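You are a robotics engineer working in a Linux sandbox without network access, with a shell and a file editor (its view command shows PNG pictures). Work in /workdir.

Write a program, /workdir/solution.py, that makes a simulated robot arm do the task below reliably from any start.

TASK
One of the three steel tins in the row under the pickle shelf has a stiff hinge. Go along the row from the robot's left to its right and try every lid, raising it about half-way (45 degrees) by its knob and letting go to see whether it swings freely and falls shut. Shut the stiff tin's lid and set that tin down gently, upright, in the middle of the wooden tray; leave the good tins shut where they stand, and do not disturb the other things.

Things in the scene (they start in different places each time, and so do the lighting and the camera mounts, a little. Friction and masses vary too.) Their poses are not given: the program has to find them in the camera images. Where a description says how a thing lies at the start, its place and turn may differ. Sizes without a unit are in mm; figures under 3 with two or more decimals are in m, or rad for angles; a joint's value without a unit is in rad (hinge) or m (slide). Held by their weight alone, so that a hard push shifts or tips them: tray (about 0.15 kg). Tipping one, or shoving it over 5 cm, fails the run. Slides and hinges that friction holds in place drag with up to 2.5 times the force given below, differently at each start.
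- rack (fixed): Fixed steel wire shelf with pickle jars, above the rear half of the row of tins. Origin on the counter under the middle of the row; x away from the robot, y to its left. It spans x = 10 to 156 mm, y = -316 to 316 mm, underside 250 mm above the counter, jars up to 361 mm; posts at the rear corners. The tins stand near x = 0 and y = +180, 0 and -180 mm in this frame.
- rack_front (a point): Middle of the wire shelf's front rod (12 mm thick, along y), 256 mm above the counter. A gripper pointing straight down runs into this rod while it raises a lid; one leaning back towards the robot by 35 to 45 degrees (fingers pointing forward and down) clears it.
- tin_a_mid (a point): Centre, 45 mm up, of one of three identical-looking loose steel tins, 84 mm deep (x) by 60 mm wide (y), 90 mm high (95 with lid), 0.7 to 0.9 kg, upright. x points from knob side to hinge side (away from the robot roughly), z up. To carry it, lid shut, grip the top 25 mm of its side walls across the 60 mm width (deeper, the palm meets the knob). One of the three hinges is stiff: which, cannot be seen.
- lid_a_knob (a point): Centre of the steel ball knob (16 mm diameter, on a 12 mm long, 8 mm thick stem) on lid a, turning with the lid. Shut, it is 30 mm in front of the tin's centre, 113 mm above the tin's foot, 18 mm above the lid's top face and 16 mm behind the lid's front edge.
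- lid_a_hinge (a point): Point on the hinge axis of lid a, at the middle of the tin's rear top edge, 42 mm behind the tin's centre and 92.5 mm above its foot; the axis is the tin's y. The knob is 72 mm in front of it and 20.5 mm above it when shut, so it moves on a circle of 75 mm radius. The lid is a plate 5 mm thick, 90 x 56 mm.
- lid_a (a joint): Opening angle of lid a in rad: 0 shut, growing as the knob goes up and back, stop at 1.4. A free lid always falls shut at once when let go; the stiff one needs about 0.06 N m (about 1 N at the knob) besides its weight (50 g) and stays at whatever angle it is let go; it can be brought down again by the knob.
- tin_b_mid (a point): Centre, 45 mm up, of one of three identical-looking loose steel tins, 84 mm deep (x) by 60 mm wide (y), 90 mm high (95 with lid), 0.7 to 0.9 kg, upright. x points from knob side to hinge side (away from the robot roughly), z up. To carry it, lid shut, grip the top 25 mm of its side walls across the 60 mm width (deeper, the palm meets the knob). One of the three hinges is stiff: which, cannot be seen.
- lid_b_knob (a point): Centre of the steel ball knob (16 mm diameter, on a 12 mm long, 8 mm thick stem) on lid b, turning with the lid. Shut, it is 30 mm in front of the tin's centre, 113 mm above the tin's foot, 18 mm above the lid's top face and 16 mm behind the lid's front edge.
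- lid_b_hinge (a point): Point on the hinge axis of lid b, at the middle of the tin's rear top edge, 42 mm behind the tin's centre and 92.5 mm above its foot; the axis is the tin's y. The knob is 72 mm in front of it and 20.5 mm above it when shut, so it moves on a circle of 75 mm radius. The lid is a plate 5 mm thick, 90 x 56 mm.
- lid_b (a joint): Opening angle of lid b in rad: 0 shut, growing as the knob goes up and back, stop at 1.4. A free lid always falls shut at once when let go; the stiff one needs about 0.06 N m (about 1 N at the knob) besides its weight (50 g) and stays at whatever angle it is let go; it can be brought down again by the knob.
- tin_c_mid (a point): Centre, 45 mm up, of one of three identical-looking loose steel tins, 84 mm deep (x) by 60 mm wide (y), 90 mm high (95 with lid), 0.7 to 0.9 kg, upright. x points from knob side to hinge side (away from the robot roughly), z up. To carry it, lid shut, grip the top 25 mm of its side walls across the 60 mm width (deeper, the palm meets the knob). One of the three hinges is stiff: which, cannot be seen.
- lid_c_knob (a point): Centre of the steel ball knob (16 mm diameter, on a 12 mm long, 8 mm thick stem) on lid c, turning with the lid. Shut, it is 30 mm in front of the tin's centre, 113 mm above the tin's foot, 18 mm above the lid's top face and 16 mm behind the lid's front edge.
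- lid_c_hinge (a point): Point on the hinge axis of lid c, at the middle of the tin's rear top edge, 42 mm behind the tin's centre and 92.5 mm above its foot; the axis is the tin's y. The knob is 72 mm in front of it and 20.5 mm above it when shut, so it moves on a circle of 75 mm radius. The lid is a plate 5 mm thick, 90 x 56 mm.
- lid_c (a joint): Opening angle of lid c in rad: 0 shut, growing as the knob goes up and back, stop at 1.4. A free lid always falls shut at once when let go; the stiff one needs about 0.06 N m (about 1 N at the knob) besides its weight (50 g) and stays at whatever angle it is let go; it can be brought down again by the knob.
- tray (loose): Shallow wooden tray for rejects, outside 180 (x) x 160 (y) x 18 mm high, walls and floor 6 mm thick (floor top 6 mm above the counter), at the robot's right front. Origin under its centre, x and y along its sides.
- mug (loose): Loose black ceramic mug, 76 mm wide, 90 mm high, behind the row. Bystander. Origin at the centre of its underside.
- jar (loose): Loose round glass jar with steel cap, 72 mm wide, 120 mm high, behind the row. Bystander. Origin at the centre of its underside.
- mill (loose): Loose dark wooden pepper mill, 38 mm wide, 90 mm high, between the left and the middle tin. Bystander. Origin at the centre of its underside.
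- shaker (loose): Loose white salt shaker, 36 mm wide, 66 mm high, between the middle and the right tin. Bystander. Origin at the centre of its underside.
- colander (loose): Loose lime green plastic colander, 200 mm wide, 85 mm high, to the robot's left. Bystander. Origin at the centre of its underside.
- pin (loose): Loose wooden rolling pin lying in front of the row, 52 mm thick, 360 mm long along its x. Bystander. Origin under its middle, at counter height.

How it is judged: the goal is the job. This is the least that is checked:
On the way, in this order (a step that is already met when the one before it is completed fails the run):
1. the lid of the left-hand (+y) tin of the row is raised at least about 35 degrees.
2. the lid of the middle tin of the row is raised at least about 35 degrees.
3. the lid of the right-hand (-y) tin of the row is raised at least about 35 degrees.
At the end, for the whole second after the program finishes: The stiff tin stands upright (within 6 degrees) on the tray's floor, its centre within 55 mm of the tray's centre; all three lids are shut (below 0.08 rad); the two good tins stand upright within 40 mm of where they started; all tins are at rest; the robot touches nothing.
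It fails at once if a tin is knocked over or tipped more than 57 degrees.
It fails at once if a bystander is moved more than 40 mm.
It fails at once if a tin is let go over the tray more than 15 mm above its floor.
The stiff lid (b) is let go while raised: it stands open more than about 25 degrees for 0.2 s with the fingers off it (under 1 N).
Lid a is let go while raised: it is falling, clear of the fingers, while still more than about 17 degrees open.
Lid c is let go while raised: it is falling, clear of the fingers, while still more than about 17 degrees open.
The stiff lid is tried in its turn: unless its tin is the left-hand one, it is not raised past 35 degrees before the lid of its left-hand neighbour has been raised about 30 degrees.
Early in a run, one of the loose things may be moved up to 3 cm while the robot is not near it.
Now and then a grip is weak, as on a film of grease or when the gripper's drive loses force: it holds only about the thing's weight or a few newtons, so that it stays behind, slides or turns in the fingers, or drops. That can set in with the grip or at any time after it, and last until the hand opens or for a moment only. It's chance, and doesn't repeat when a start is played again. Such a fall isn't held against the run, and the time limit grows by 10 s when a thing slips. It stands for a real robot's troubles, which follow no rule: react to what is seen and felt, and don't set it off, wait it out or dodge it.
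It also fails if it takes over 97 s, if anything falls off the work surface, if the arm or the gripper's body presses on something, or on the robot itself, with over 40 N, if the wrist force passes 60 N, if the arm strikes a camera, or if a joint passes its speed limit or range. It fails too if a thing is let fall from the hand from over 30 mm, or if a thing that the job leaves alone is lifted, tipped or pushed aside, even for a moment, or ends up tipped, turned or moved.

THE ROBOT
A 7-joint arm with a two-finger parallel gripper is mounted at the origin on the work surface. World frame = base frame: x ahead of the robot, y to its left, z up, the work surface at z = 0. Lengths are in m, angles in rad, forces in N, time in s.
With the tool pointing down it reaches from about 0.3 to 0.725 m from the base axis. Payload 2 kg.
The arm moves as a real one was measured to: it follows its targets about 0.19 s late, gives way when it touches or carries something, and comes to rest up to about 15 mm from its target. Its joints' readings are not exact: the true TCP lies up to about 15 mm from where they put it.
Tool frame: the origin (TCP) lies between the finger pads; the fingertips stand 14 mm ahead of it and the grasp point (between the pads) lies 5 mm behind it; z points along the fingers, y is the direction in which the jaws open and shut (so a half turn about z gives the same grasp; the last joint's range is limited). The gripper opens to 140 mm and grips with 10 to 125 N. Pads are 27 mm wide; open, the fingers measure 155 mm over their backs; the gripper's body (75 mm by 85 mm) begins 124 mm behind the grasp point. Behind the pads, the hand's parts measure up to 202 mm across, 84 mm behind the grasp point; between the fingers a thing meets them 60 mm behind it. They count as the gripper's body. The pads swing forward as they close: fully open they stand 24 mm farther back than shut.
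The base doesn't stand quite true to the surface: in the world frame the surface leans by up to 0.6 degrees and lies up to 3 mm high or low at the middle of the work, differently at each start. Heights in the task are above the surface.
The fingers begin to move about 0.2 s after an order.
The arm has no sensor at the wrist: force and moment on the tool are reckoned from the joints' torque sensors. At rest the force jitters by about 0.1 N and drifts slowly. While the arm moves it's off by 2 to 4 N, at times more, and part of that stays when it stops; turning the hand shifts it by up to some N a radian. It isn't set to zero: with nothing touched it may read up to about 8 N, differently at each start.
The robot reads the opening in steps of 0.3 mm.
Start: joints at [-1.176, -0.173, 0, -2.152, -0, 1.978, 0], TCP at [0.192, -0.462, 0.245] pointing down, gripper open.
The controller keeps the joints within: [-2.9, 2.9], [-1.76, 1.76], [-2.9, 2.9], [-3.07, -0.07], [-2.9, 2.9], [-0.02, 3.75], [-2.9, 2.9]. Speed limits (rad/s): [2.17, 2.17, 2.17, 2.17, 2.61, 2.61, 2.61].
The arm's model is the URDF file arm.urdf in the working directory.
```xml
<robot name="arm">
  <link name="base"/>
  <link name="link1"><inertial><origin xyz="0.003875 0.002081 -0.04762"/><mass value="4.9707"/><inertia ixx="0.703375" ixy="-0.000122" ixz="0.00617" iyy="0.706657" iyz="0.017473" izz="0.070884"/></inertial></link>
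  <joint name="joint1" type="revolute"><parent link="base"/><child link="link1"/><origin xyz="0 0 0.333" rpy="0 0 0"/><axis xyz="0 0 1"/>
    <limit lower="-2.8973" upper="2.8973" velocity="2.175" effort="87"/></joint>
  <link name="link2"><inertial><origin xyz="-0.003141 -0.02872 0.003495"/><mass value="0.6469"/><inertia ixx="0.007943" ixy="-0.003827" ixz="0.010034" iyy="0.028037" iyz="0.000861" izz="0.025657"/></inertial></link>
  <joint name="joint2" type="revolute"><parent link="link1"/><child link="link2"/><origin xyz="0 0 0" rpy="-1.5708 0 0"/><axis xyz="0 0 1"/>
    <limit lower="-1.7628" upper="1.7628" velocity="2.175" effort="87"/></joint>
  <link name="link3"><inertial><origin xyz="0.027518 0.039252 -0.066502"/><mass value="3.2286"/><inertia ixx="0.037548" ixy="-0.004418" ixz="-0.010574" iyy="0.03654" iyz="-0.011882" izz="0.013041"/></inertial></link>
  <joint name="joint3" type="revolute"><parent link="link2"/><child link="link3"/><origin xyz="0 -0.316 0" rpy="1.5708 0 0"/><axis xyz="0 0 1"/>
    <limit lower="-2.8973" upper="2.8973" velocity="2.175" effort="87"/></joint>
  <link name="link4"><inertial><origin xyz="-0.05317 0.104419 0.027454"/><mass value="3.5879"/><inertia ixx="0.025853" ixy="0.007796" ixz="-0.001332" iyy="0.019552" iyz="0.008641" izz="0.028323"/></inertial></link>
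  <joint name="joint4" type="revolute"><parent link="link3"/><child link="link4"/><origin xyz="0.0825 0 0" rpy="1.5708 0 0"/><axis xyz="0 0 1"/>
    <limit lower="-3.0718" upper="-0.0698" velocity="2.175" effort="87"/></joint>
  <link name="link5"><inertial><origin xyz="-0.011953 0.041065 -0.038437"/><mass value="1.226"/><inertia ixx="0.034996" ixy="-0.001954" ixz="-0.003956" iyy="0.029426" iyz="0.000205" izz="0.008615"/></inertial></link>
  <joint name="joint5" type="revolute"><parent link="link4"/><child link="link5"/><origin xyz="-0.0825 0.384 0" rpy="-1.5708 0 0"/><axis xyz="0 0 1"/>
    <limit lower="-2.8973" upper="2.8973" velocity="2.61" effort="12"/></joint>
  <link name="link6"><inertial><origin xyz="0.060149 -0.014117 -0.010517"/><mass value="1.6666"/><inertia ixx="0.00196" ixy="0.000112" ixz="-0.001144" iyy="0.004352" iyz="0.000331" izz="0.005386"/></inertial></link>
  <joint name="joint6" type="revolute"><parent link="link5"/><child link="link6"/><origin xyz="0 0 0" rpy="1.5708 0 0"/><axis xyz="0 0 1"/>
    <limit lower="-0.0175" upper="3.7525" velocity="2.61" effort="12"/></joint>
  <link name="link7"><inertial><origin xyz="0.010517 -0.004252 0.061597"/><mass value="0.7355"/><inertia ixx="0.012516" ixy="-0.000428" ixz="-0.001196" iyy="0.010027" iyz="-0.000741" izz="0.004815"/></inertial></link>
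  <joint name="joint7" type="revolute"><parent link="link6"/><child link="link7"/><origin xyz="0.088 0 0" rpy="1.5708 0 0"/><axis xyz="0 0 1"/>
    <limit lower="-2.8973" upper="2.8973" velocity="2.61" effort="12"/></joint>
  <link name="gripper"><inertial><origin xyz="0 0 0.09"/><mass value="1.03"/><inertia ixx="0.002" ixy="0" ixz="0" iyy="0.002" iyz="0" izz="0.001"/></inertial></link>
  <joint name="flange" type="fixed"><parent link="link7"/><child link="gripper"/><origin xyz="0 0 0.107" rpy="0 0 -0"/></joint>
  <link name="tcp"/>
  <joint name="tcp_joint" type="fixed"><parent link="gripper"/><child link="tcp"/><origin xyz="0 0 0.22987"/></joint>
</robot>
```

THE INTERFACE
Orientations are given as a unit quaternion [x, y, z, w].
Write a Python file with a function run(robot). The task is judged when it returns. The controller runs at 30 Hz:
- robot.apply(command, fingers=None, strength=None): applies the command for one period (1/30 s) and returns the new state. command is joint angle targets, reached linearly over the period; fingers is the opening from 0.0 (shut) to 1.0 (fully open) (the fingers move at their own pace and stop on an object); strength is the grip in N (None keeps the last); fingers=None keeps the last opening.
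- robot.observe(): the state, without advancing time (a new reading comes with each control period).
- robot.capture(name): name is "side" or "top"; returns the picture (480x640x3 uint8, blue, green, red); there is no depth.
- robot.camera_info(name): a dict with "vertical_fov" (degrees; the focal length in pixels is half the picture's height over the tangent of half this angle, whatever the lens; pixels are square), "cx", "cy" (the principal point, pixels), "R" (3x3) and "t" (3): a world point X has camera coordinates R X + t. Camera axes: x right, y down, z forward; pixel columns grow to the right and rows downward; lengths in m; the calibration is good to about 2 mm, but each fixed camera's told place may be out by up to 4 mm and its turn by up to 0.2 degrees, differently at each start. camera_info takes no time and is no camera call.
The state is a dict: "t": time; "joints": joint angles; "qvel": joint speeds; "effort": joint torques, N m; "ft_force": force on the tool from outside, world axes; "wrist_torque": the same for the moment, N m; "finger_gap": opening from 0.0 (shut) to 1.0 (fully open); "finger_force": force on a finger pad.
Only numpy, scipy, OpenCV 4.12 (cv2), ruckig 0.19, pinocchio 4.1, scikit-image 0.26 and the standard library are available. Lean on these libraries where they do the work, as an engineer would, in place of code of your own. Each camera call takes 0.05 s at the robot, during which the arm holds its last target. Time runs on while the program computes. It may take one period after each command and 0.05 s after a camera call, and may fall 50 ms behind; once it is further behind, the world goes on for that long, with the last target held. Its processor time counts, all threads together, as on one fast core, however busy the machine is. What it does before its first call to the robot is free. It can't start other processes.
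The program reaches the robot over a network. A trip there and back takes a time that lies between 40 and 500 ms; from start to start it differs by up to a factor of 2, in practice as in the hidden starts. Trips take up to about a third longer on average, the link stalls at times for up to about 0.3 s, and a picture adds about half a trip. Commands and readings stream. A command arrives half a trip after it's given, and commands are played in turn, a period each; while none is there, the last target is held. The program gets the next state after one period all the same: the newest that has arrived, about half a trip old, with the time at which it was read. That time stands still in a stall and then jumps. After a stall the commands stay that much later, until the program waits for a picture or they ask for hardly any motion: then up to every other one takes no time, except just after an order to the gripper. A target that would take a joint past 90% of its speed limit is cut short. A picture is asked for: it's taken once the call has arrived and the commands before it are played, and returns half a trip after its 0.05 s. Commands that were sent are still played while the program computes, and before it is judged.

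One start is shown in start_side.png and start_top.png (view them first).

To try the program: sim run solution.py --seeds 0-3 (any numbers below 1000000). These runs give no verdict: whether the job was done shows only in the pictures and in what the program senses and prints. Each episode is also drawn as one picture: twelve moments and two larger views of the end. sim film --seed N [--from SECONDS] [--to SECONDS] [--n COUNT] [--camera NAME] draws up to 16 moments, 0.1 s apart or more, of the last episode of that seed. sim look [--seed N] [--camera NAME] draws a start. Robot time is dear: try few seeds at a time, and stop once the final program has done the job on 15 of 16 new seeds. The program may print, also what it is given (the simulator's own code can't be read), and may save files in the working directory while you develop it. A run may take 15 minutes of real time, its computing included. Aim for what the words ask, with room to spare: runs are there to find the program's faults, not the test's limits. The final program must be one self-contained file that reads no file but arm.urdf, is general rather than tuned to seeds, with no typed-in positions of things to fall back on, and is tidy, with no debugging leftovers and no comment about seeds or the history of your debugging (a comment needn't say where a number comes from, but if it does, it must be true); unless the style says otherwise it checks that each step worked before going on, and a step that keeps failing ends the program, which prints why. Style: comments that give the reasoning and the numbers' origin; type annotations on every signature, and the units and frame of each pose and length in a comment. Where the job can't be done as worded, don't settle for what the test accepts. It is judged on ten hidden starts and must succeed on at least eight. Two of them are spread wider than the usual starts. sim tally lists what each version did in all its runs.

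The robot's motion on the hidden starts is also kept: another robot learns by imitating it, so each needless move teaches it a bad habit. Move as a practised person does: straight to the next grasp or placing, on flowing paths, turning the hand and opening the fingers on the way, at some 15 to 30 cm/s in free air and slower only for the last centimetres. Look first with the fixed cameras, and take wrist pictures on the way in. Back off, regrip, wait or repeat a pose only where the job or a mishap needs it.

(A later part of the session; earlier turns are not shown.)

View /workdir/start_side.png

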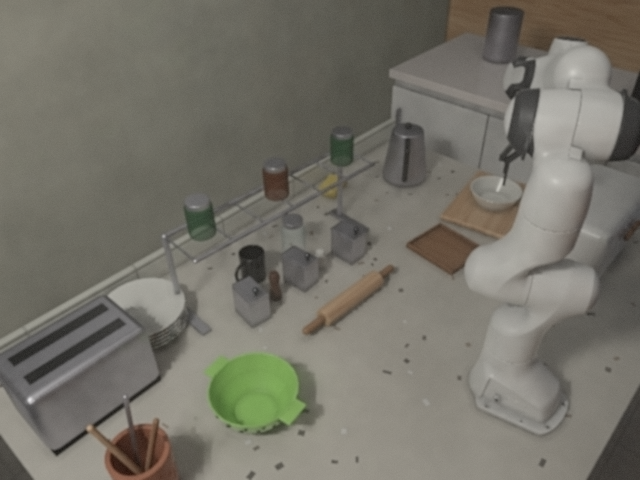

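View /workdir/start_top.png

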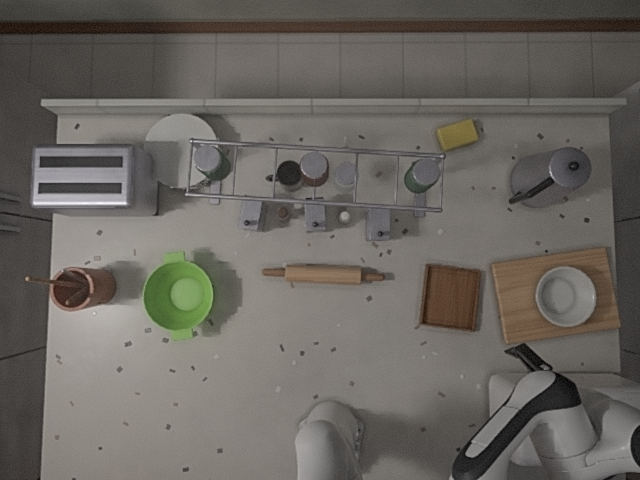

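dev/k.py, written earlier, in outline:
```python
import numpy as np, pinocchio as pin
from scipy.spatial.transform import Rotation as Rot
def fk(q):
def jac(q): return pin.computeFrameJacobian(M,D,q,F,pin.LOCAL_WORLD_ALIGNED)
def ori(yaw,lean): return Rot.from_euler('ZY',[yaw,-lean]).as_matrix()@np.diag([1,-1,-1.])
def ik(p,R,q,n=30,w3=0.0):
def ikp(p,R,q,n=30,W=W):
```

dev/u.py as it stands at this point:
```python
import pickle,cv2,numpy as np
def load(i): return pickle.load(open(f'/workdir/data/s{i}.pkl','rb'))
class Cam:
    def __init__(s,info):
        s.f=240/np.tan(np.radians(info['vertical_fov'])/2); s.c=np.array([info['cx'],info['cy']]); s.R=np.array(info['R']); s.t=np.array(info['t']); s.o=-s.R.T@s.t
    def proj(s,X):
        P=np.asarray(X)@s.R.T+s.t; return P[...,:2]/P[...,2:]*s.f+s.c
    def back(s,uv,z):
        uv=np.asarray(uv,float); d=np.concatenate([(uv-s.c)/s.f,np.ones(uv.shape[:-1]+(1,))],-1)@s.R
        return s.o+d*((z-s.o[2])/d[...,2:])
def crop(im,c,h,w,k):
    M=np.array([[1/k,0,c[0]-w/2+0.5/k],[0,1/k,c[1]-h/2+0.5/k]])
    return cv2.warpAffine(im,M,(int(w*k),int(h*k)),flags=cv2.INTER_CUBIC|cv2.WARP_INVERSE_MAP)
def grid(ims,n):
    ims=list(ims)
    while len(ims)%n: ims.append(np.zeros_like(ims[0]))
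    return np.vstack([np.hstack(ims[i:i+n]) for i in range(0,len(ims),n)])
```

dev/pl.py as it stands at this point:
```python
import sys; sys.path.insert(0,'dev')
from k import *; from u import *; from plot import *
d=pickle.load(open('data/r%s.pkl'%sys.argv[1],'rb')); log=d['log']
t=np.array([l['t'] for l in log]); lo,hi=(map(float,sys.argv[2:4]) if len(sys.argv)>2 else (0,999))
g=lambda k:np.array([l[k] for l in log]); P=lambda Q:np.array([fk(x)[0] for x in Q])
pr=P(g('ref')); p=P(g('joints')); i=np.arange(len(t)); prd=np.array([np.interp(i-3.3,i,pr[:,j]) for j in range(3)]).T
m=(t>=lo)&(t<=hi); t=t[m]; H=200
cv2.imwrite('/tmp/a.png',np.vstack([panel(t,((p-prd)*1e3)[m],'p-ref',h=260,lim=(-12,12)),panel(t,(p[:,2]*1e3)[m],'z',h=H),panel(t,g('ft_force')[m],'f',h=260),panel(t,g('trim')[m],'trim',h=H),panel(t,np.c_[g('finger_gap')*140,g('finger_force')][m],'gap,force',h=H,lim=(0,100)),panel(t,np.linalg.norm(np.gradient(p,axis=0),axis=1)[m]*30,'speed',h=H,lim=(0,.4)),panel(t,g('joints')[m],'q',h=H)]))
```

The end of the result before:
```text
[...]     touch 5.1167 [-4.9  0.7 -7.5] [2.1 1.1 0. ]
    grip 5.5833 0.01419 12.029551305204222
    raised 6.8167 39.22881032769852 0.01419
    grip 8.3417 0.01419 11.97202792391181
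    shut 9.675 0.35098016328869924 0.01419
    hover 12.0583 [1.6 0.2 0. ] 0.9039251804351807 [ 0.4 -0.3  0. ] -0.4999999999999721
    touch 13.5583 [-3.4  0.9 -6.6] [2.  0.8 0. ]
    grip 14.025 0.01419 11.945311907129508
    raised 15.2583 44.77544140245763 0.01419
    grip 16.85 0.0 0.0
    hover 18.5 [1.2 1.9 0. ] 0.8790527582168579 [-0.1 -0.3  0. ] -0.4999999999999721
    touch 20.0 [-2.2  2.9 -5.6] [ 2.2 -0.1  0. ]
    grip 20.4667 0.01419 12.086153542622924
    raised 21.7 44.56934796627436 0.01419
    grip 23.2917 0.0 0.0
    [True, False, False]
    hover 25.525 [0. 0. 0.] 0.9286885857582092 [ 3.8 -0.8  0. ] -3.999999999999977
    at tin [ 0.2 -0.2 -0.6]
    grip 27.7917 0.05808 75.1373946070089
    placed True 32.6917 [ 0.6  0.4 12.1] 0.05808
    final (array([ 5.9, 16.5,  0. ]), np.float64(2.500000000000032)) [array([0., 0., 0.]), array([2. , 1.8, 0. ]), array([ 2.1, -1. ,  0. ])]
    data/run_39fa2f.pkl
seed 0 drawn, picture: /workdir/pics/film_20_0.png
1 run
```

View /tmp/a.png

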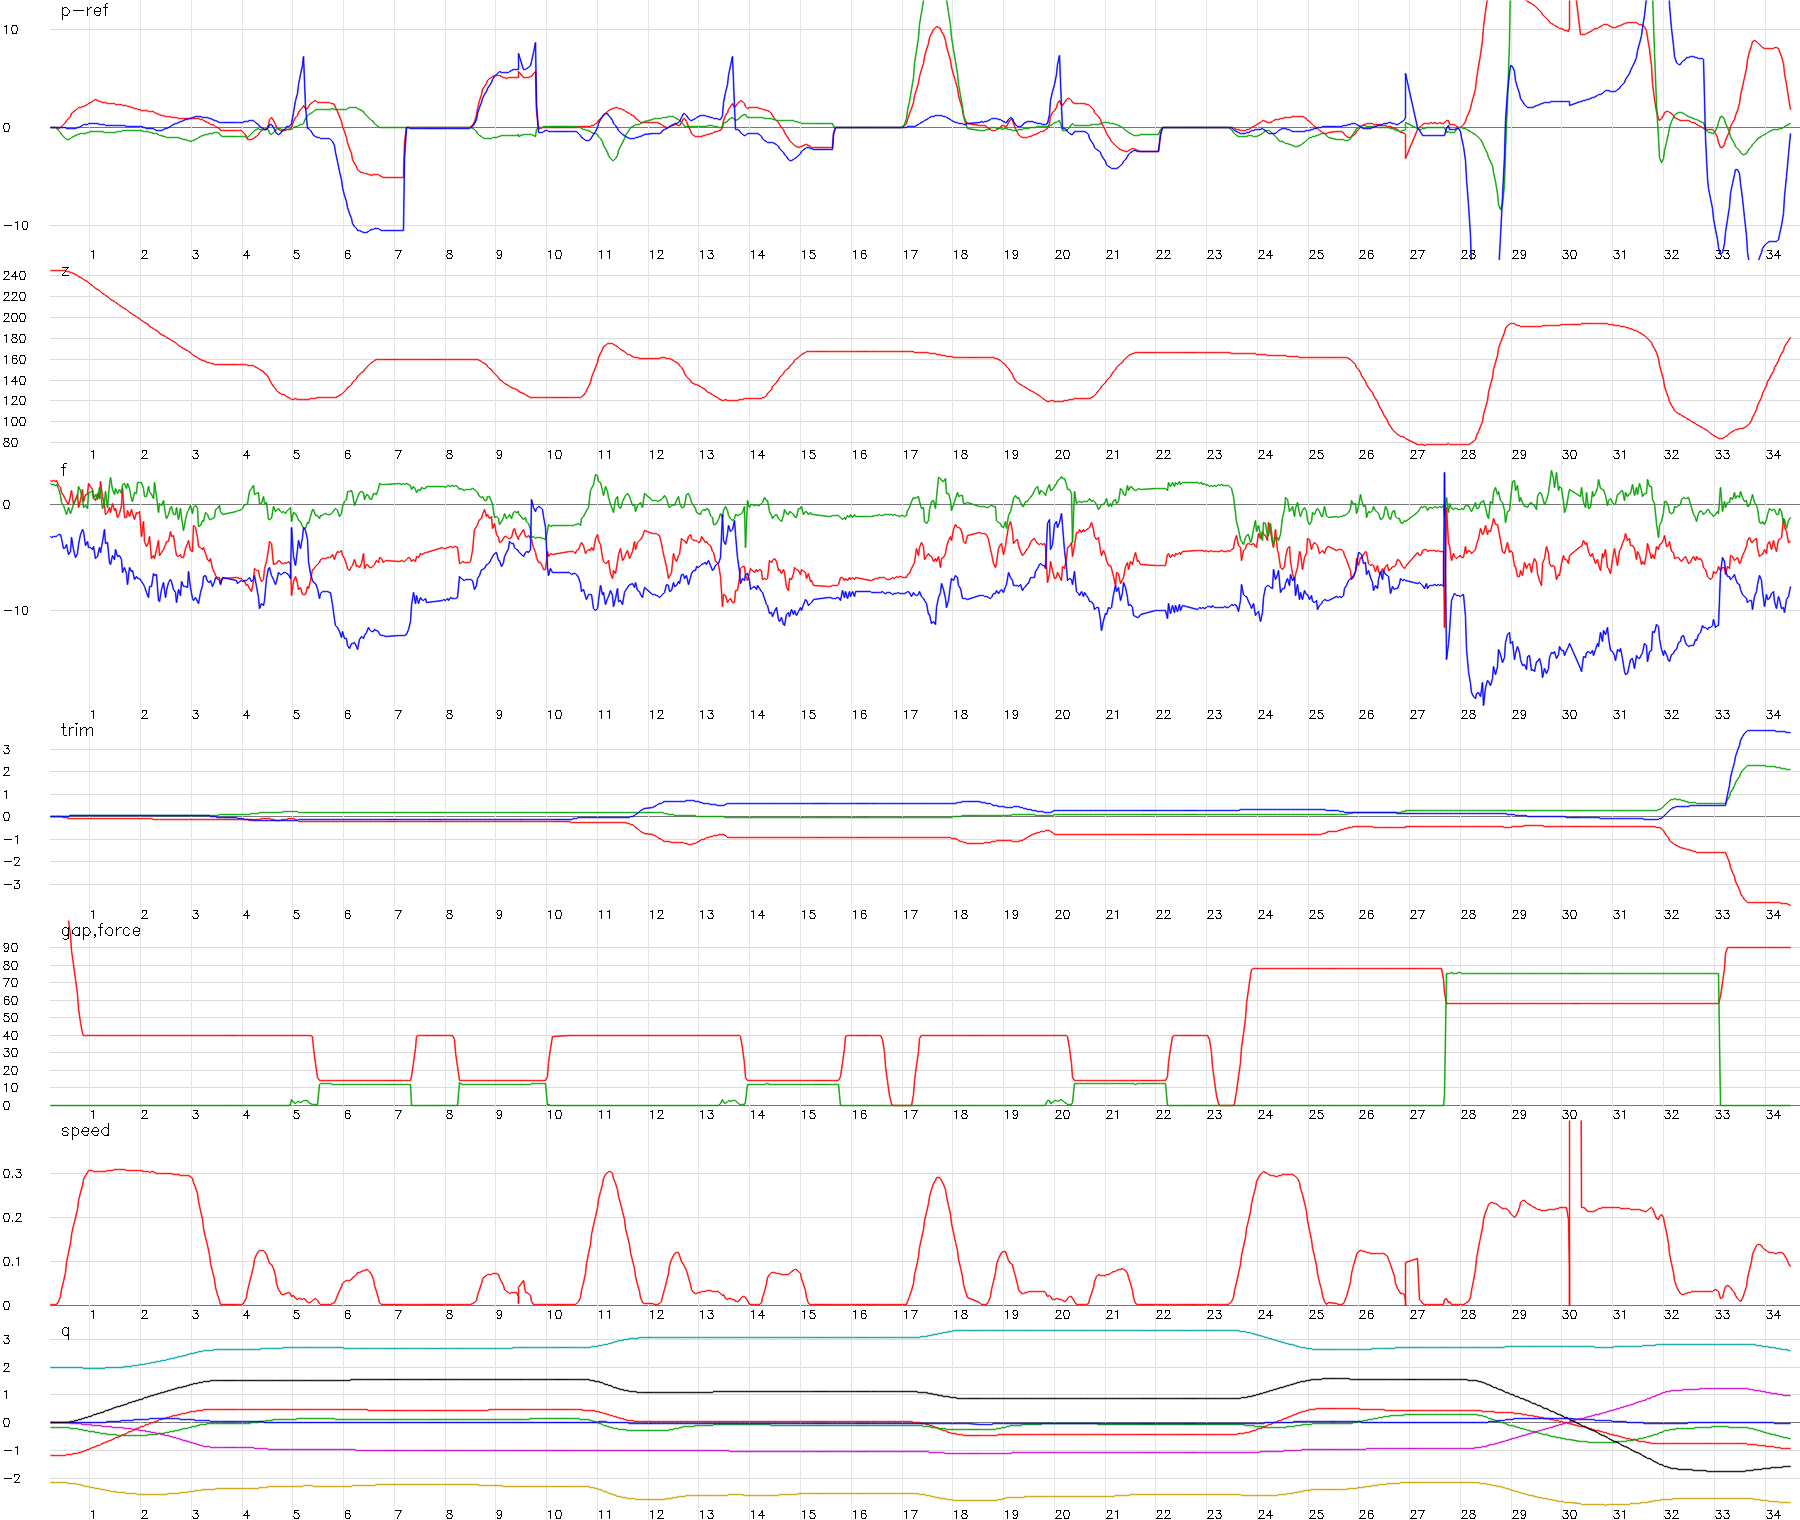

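```bash
cd /workdir; cat > dev/pics.py <<'E'
import sys; sys.path.insert(0,'dev')
from k import *; from u import *
d=pickle.load(open('data/r%s.pkl'%sys.argv[1],'rb')); T=[]
for n,im,s,i in d['pics'][1:]:
    c=Cam(d[n]); x=fk(s['joints'])[0]; x[2]=0.11
    o=cv2.convertScaleAbs(crop(im,c.proj(x),76,66,5),alpha=1.5); cv2.putText(o,'%.1f'%s['t'],(3,15),0,.55,(0,0,255),2); T.append(o)
cv2.imwrite('/tmp/b.png',grid(T,6))
E
python dev/pics.py 0
```

View /tmp/b.png

View /workdir/pics/film_20_0.png

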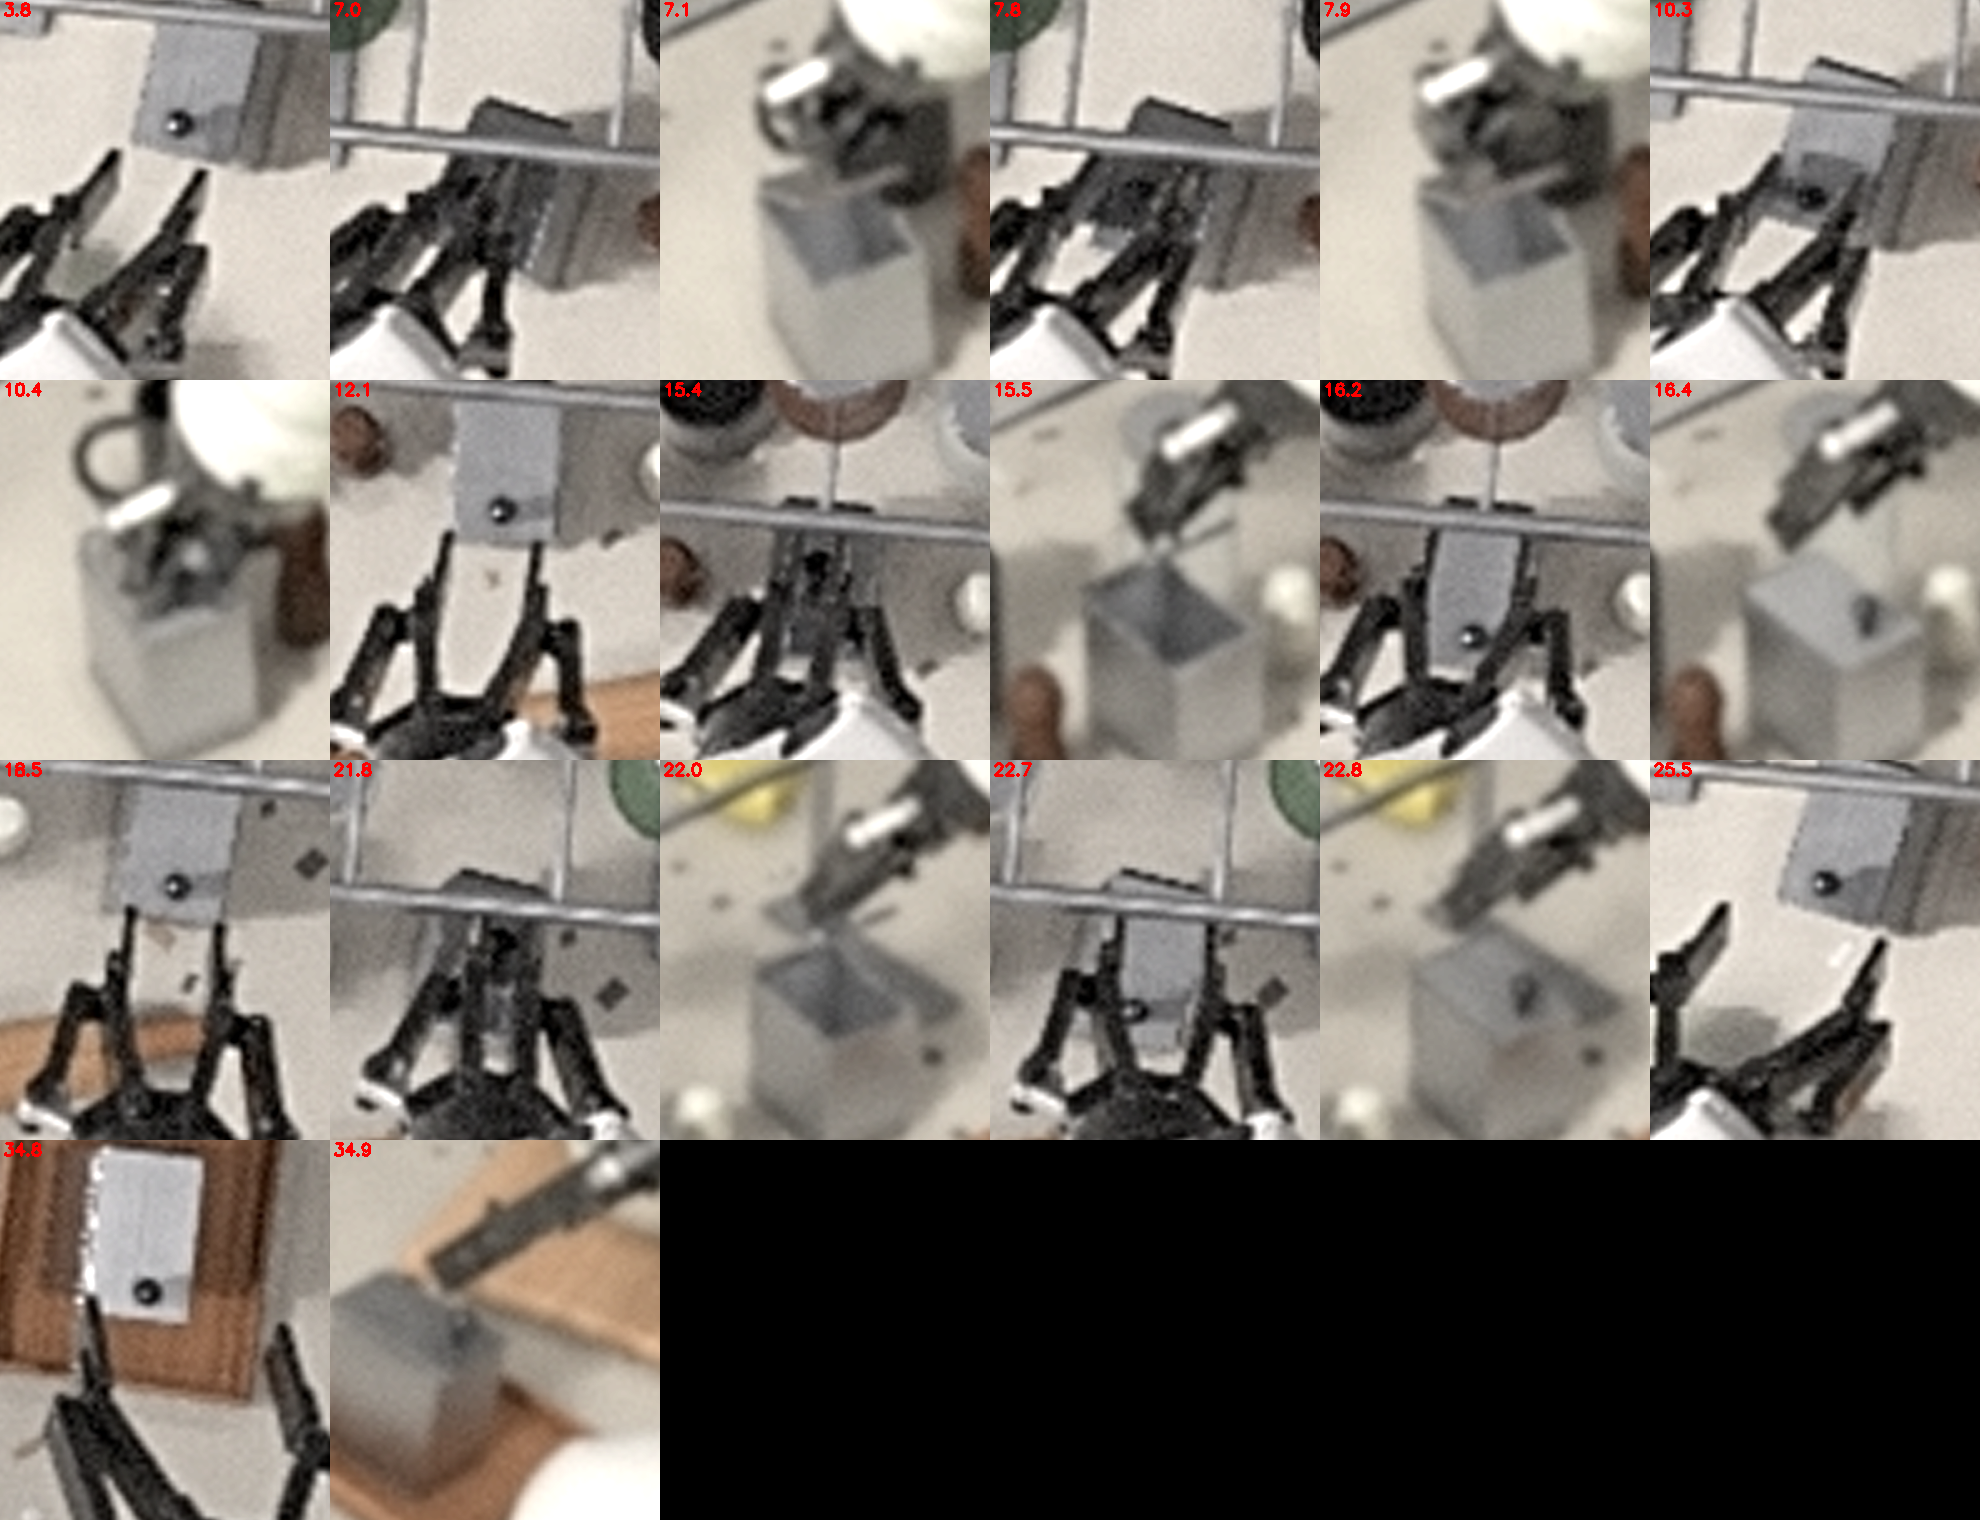

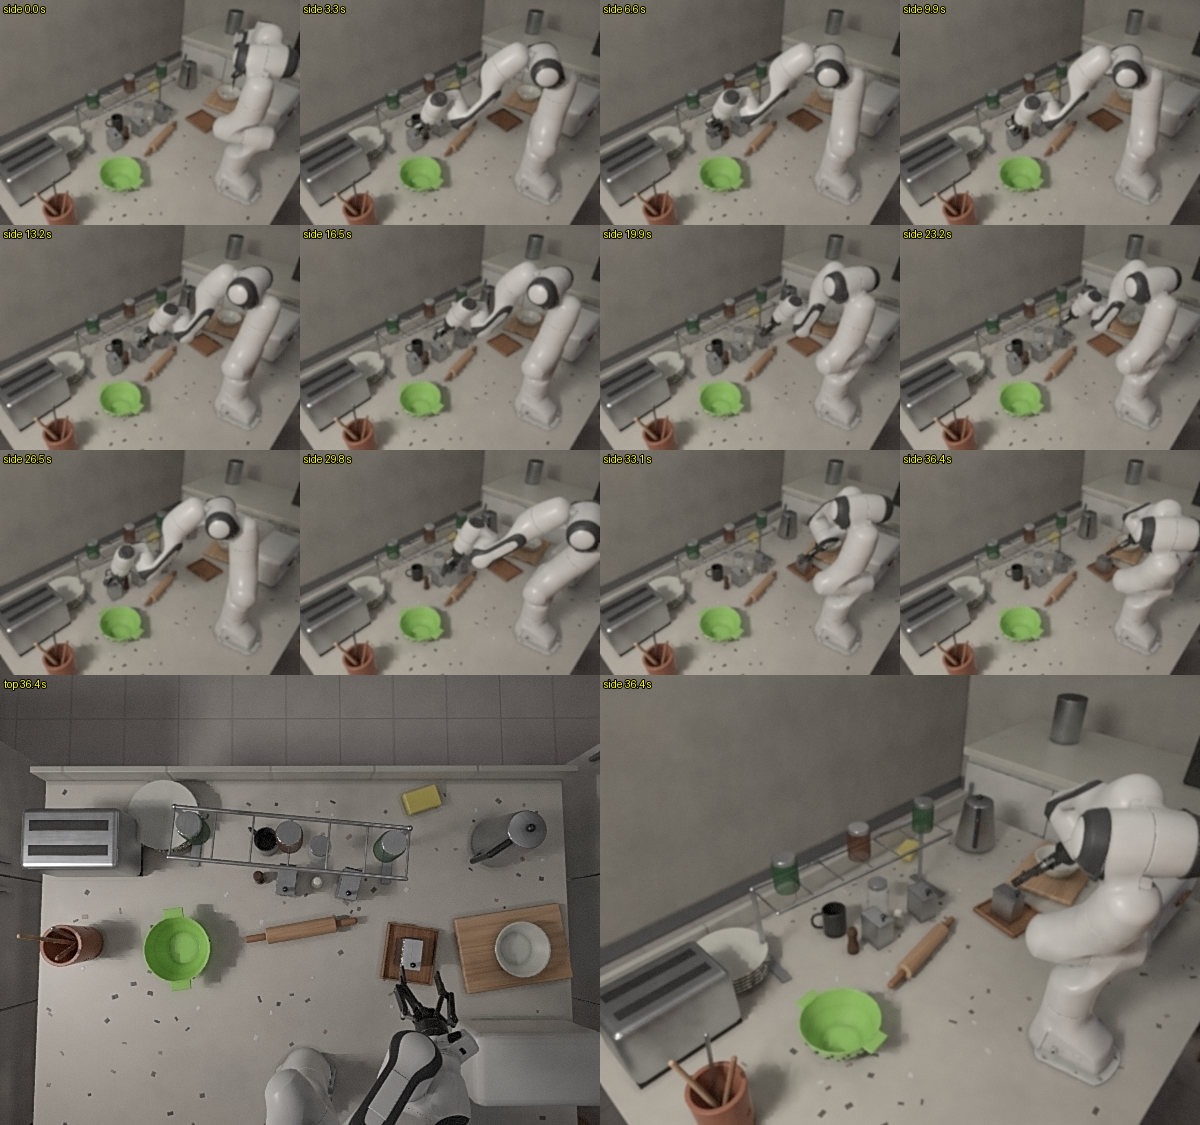

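```bash
cd /workdir; cat > dev/ct.py <<'E'
import sys; sys.path.insert(0,'dev')
from k import *; from u import *
np.set_printoptions(precision=1,suppress=True,linewidth=200)
d=pickle.load(open('data/r%s.pkl'%sys.argv[1],'rb')); log=d['log']
C=np.array([-13.5,0,14])*1e-3
def c(q): p,R=fk(q); return (p+R@C)*1e3
for w in sys.argv[2:]:
    lo,hi=map(float,w.split(':')); print()
    for l in log:
        if lo<=l['t']<=hi: print('%.2f'%l['t'],c(l['joints']),c(l['ref']),l['ft_force'],l['wrist_torque'].round(2),'%.1f %.1f'%(l['finger_force'],l['finger_gap']*140))
E
python dev/ct.py 0 4.75:5.7 9.3:10.1 19.6:20.2 32.4:33.4
```

```text

4.75 [587.5 242.2 108.3] [588.2 243.  105.7] [-5.3 -0.7 -6.6] [0.1 2.6 0. ] 0.0 39.9
4.78 [587.6 242.4 107.5] [588.3 243.2 104.7] [-5.5 -0.7 -6.6] [0.1 2.6 0. ] 0.0 39.9
4.82 [587.7 242.5 106.7] [588.4 243.3 103.7] [-5.5 -0.7 -6.4] [0.1 2.6 0. ] 0.0 39.9
4.85 [587.9 242.7 105.9] [588.5 243.5 102.8] [-5.5 -0.9 -6.4] [0.1 2.6 0. ] 0.0 39.9
4.88 [588.  242.9 105.1] [588.6 243.7 101.8] [-5.5 -0.7 -6.5] [0.1 2.6 0. ] 0.0 39.9
4.92 [588.2 243.1 104.2] [588.7 243.9 100.8] [-5.3 -0.5 -6.6] [0.1 2.6 0.1] 0.0 39.9
4.95 [588.3 243.3 103.2] [588.8 244.1  99.8] [-5.7 -0.3 -7. ] [0.1 2.7 0.1] 0.1 39.9
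4.98 [588.6 243.5 102.5] [588.9 244.3  98.8] [-8.5 -1.6 -2.2] [-0.3  2.5 -0.2] 3.3 39.9
5.02 [589.3 243.9 102.6] [589.  244.5  97.9] [-7.3 -0.7 -4.9] [-0.1  2.7  0. ] 1.4 39.9
5.05 [589.9 244.2 102.8] [589.1 244.7  96.9] [-6.8 -0.8 -5.7] [-0.1  2.8  0. ] 0.7 39.9
5.08 [590.2 244.4 102.6] [589.2 244.8  95.9] [-7.4 -1.3 -4.3] [-0.2  2.6 -0.1] 1.7 39.9
5.12 [590.5 244.6 102.5] [589.3 245.   94.9] [-8.  -1.5 -3.4] [-0.3  2.5 -0.1] 2.3 39.9
5.15 [591.  244.9 102.6] [590.5 244.6 102.5] [-7.8 -1.6 -4.1] [-0.2  2.6 -0.1] 1.7 39.9
5.18 [591.4 245.2 102.5] [590.5 244.6 102.6] [-8.5 -2.  -3.1] [-0.3  2.6 -0.1] 2.2 39.9
5.22 [591.7 245.4 102.4] [590.2 244.5 102.9] [-8.5 -2.1 -2.1] [-0.4  2.5 -0.2] 2.5 39.9
5.25 [592.1 245.7 102.4] [589.9 244.3 103.3] [-8.5 -2.3 -2.4] [-0.4  2.5 -0.2] 2.5 39.9
5.28 [592.4 245.8 102.5] [589.5 244.1 103.8] [-7.7 -1.7 -3.3] [-0.3  2.5 -0.1] 2.3 39.9
5.32 [592.5 245.9 102.7] [589.1 243.9 104.3] [-7.9 -1.8 -5.3] [-0.2  2.8 -0.1] 1.3 39.9
5.35 [592.5 245.9 102.8] [588.8 243.7 104.7] [-7.1 -1.1 -6.5] [-0.1  2.9 -0. ] 0.6 39.9
5.38 [592.3 245.7 103. ] [588.6 243.6 104.9] [-6.1 -0.5 -7.2] [0.1 2.7 0.1] 0.4 39.3
5.42 [592.  245.7 103.3] [588.5 243.6 105. ] [-6.1 -0.5 -7.3] [0.1 2.7 0.1] 0.4 32.0
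5.45 [591.6 245.7 103.6] [588.5 243.6 105. ] [-5.9 -1.  -7.5] [-0.   2.7  0. ] 0.1 23.8
5.48 [591.2 245.6 103.8] [588.5 243.6 105. ] [-5.7 -1.1 -7.9] [-0.   2.8  0. ] 0.4 15.5
5.52 [591.1 245.5 103.9] [588.5 243.6 105. ] [-5.4 -1.3 -8.8] [0.  2.8 0. ] 12.0 14.2
5.55 [591.1 245.5 103.9] [588.5 243.6 105. ] [-5.2 -1.1 -8.4] [0.  2.7 0.1] 12.0 14.2
5.58 [591.1 245.5 103.9] [588.5 243.6 105. ] [-5.1 -1.  -8.2] [-0.   2.6  0.1] 12.0 14.2
5.62 [591.1 245.5 103.9] [588.5 243.6 105. ] [-5.1 -0.9 -8.1] [0.  2.7 0.1] 12.0 14.2
5.65 [591.1 245.5 103.9] [588.5 243.6 105.2] [-5.1 -0.9 -8.2] [0.  2.7 0.1] 12.0 14.2
5.68 [591.1 245.5 103.9] [588.6 243.5 105.5] [-4.9 -0.9 -8.2] [0.  2.7 0.1] 12.0 14.2

9.31 [596.7 241.7 114. ] [590.1 242.9 105.2] [-3.1 -1.3 -3.7] [-0.1  1.7 -0. ] 11.9 14.2
9.34 [596.3 241.8 113.2] [589.7 243.  104.3] [-2.3 -0.8 -3.7] [-0.1  1.6  0. ] 11.9 14.2
9.38 [595.9 241.9 112.3] [589.3 243.1 103.4] [-2.3 -0.6 -4.1] [-0.1  1.6  0.1] 11.9 14.2
9.41 [595.5 242.  111.4] [589.  243.2 102.4] [-2.9 -0.8 -4.3] [-0.1  1.7  0.1] 11.9 14.2
9.44 [595.1 242.2 110.5] [588.7 243.3 101.5] [-3.3 -0.7 -4.3] [-0.1  1.8  0.1] 11.9 14.2
9.45 [595.  242.2 110.3] [588.3 243.4 100.5] [-3.1 -0.9 -4.4] [-0.1  1.8  0. ] 11.9 14.2
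9.45 [595.  242.2 110.3] [588.  243.4  99.6] [-3.1 -0.9 -4.4] [-0.1  1.8  0. ] 11.9 14.2
9.54 [594.1 242.5 107.7] [587.8 243.5  98.6] [-2.4 -1.4 -4.9] [-0.2  1.7 -0. ] 11.9 14.2
9.57 [593.7 242.6 106.8] [587.5 243.6  97.7] [-3.  -1.2 -4.5] [-0.1  1.7 -0. ] 11.9 14.2
9.61 [593.4 242.7 105.8] [587.2 243.7  96.7] [-3.1 -1.6 -4.5] [-0.2  1.8 -0. ] 11.9 14.2
9.64 [593.2 242.8 105. ] [587.  243.8  95.7] [-2.9 -1.8 -4.5] [-0.2  1.7 -0.1] 11.9 14.2
9.68 [592.9 242.9 104.2] [586.7 243.8  94.8] [-3.2 -2.4 -4.2] [-0.3  1.7 -0.1] 11.9 14.2
9.71 [592.8 243.  103.7] [592.9 242.9 104.2] [-3.3 -3.1  0.5] [-0.8  0.8 -0.3] 12.2 14.2
9.74 [592.8 242.9 103.7] [592.9 242.9 104.2] [-4.1 -3.  -0.3] [-0.7  1.3 -0.3] 12.2 14.2
9.78 [592.8 242.9 103.7] [592.9 242.9 104.2] [-4.5 -3.2 -0.6] [-0.7  1.5 -0.3] 12.1 14.2
9.81 [592.8 242.9 103.7] [592.9 242.9 104.2] [-5.  -3.1 -0.4] [-0.7  1.6 -0.3] 12.2 14.2
9.84 [592.9 242.9 103.7] [592.9 242.9 104.2] [-5.5 -3.1 -0.2] [-0.7  1.7 -0.4] 12.2 14.2
9.88 [592.9 242.9 103.7] [592.9 242.9 104.2] [-5.5 -3.1 -0.3] [-0.7  1.7 -0.4] 12.2 14.2
9.91 [592.9 242.9 103.7] [592.9 242.9 104.2] [-5.8 -3.2 -0.4] [-0.7  1.8 -0.4] 12.2 14.2
9.94 [592.9 242.9 103.8] [592.9 242.9 104.2] [-6.1 -3.2 -1.2] [-0.7  2.  -0.4] 12.2 14.2
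9.97 [593.  243.  103.9] [592.9 242.9 104.2] [-6.1 -3.3 -2.2] [-0.6  2.2 -0.4] 12.1 14.2
10.01 [593.  243.  103.9] [592.9 242.9 104.2] [-4.4 -2.6 -5.8] [-0.2  2.5 -0.2] 0.0 16.5
10.04 [592.9 243.  103.9] [592.9 242.9 104.2] [-4.9 -1.9 -6.7] [-0.1  2.5 -0.1] 0.0 24.1
10.07 [592.9 243.  103.9] [592.9 242.9 104.2] [-4.6 -2.1 -6. ] [-0.1  2.5 -0.1] 0.0 32.3

19.60 [ 548.2 -128.5  108.7] [ 549.2 -128.9  104.9] [-3.2  1.3 -6.9] [0.3 2.5 0.2] 0.0 39.9
19.63 [ 548.4 -128.6  107.6] [ 549.3 -129.   103.9] [-3.4  1.5 -6.3] [0.3 2.4 0.2] 0.0 39.9
19.67 [ 548.5 -128.7  106.6] [ 549.4 -129.1  102.9] [-3.7  1.6 -6.1] [0.3 2.4 0.3] 0.0 39.9
19.70 [ 548.7 -128.8  105.6] [ 549.5 -129.2  101.9] [-3.8  1.  -5.7] [0.2 2.4 0.2] 0.0 39.9
19.73 [ 548.8 -128.9  104.5] [ 549.5 -129.4  100.9] [-3.7  1.3 -5.5] [0.3 2.4 0.2] 0.0 39.9
19.77 [ 549.  -129.   103.5] [ 549.6 -129.5   99.9] [-3.8  1.2 -5.8] [0.3 2.4 0.2] 0.0 39.9
19.80 [ 549.1 -129.1  102.5] [ 549.7 -129.6   98.9] [-3.7  1.  -5.7] [0.2 2.4 0.2] 0.0 39.9
19.83 [ 549.2 -129.2  101.5] [ 549.8 -129.7   97.9] [-3.9  0.9 -6. ] [0.2 2.4 0.2] 0.0 39.9
19.87 [ 549.5 -129.3  100.6] [ 549.8 -129.8   96.9] [-7.3  1.5 -1.8] [0.4 2.4 0.3] 2.8 39.9
19.90 [ 550.1 -129.5  100.6] [ 549.9 -129.9   95.9] [-6.5  1.9 -1.4] [0.5 2.2 0.4] 2.7 39.9
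19.93 [ 550.9 -129.5  101. ] [ 550. -130.   95.] [-5.4  1.3 -4.3] [0.3 2.5 0.3] 0.9 39.9
19.97 [ 551.4 -129.5  100.9] [ 550.1 -130.2   94. ] [-6.2  1.4 -3.8] [0.3 2.6 0.3] 1.2 39.9
20.00 [ 551.7 -129.5  100.6] [ 550.1 -130.3   93. ] [-6.9  1.7 -1.9] [0.3 2.3 0.3] 2.4 39.9
20.03 [ 552.2 -129.5  100.6] [ 551.7 -129.5  100.6] [-6.9  2.  -1.6] [0.4 2.3 0.4] 2.5 39.9
20.07 [ 552.7 -129.6  100.6] [ 551.6 -129.5  100.7] [-6.4  2.2 -2.1] [0.4 2.3 0.4] 2.1 39.9
20.10 [ 553.1 -129.6  100.6] [ 551.4 -129.5  101. ] [-6.8  2.3 -1.7] [0.5 2.2 0.4] 2.4 39.9
20.13 [ 553.5 -129.7  100.5] [ 551.  -129.5  101.4] [-7.2  2.6 -0.8] [0.5 2.2 0.5] 2.9 39.9
20.17 [ 553.9 -129.8  100.6] [ 550.6 -129.4  101.9] [-5.9  2.5 -2. ] [0.5 2.1 0.5] 2.5 39.9
20.20 [ 554.  -129.8  100.8] [ 550.2 -129.4  102.4] [-6.   2.4 -4.3] [0.5 2.4 0.5] 1.6 39.9

32.42 [ 369.4 -329.5   85.3] [ 368.7 -330.8   75.1] [ -4.9   0.6 -13. ] [0.2 3.7 0.2] 74.9 58.1
32.46 [ 369.4 -329.6   84.4] [ 368.7 -330.8   74.1] [ -5.1   0.5 -13.2] [0.2 3.8 0.2] 74.9 58.1
32.49 [ 369.4 -329.7   83.5] [ 368.8 -330.9   73.1] [ -5.6   0.6 -13.4] [0.2 3.9 0.2] 74.9 58.1
32.52 [ 369.4 -329.8   82.6] [ 368.8 -330.9   72.1] [ -5.5  -0.  -13.2] [0.1 3.8 0.2] 74.9 58.1
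32.56 [ 369.4 -329.9   81.6] [ 368.8 -330.9   71.1] [ -5.2  -0.3 -13.2] [0.1 3.8 0.1] 74.9 58.1
32.59 [ 369.3 -330.    80.6] [ 368.9 -330.9   70.1] [ -4.9  -0.9 -13.2] [0.  3.7 0.1] 74.9 58.1
32.62 [ 369.3 -330.1   79.5] [ 368.9 -330.9   69.1] [ -5.3  -1.2 -12.7] [-0.   3.7  0. ] 74.9 58.1
32.66 [ 369.2 -330.2   78.5] [ 368.9 -330.9   68.1] [ -4.9  -1.6 -12.7] [-0.1  3.7 -0. ] 74.9 58.1
32.69 [ 369.1 -330.2   77.4] [ 369.  -330.9   67. ] [ -5.2  -0.8 -12.2] [0.  3.7 0.1] 74.9 58.1
32.73 [ 369.1 -330.3   76.4] [ 369.1 -330.2   77.4] [ -5.1  -0.5 -12.1] [0.1 3.6 0.1] 75.0 58.1
32.76 [ 369.  -330.4   75.3] [ 369.1 -330.2   77.4] [ -5.5  -0.8 -11.4] [0.1 3.6 0.1] 75.0 58.1
32.79 [ 369.  -330.5   74.3] [ 369.1 -330.2   77.4] [ -5.9  -1.  -11.6] [0.  3.7 0.1] 75.0 58.1
32.83 [ 368.9 -330.6   73.3] [ 369.1 -330.2   77.4] [ -6.1  -0.7 -11.6] [0.1 3.7 0.1] 75.0 58.1
32.86 [ 368.9 -330.7   72.2] [ 369.1 -330.2   77.4] [ -6.8  -0.5 -11.7] [0.1 3.8 0.2] 75.0 58.1
32.89 [ 368.8 -330.7   71.2] [ 369.1 -330.2   77.4] [ -6.9  -0.5 -11.5] [0.1 3.8 0.2] 75.0 58.1
32.92 [ 368.8 -330.8   70.2] [ 369.1 -330.2   77.4] [ -7.1  -0.9 -11.5] [0.  3.8 0.1] 75.0 58.1
32.96 [ 368.8 -330.9   69.2] [ 369.1 -330.2   77.4] [ -6.8  -1.  -11.4] [0.  3.8 0.1] 75.0 58.1
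32.99 [ 368.7 -330.9   68.2] [ 369.1 -330.2   77.4] [ -6.3  -1.1 -10.8] [-0.1  3.5  0.1] 74.9 58.1
33.02 [ 368.4 -330.6   67.1] [ 369.1 -330.2   77.4] [ -6.5  -1.  -11.5] [-0.1  3.7  0.1] 74.9 58.1
33.06 [ 367.9 -330.1   66. ] [ 369.1 -330.2   77.4] [ -6.2  -0.7 -11.4] [0.  3.7 0.1] 75.0 58.1
33.09 [ 367.4 -329.6   65.2] [ 369.1 -330.2   77.4] [ -5.8  -0.8 -11.4] [-0.   3.6  0.1] 75.0 58.1
33.12 [ 366.8 -329.    64.5] [ 369.1 -330.2   77.4] [-6.2  1.6 -6.4] [0.2 2.6 0.3] 0.0 62.0
33.16 [ 366.8 -329.    64.7] [ 369.1 -330.2   77.4] [-5.9 -0.7 -4.9] [-0.1  2.5  0.1] 0.0 70.0
33.19 [ 367.2 -329.4   65.6] [ 369.1 -330.2   77.4] [-6.   0.3 -5.4] [-0.   2.5  0.2] 0.0 78.2
33.23 [ 367.6 -329.8   66.8] [ 369.1 -330.2   77.4] [-6.6 -0.3 -6.2] [-0.1  2.7  0.1] 0.0 86.5
33.26 [ 368.1 -330.3   68.1] [ 369.1 -330.2   77.4] [-5.8  0.2 -6.8] [-0.1  2.7  0.2] 0.0 89.8
33.29 [ 368.6 -330.8   69.4] [ 369.1 -330.2   77.6] [-6.   0.2 -6.8] [-0.1  2.7  0.2] 0.0 90.1
33.33 [ 369.1 -331.2   70.7] [ 368.9 -330.2   77.9] [-4.8  0.7 -7.1] [-0.   2.6  0.2] 0.0 90.1
33.36 [ 369.6 -331.6   71.8] [ 368.5 -330.1   78.4] [-4.9  0.5 -6.9] [-0.   2.6  0.2] 0.0 90.1
33.39 [ 369.9 -331.9   72.7] [ 368.  -330.    79.4] [-5.3  1.1 -6.6] [0.1 2.6 0.3] 0.0 90.1
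```

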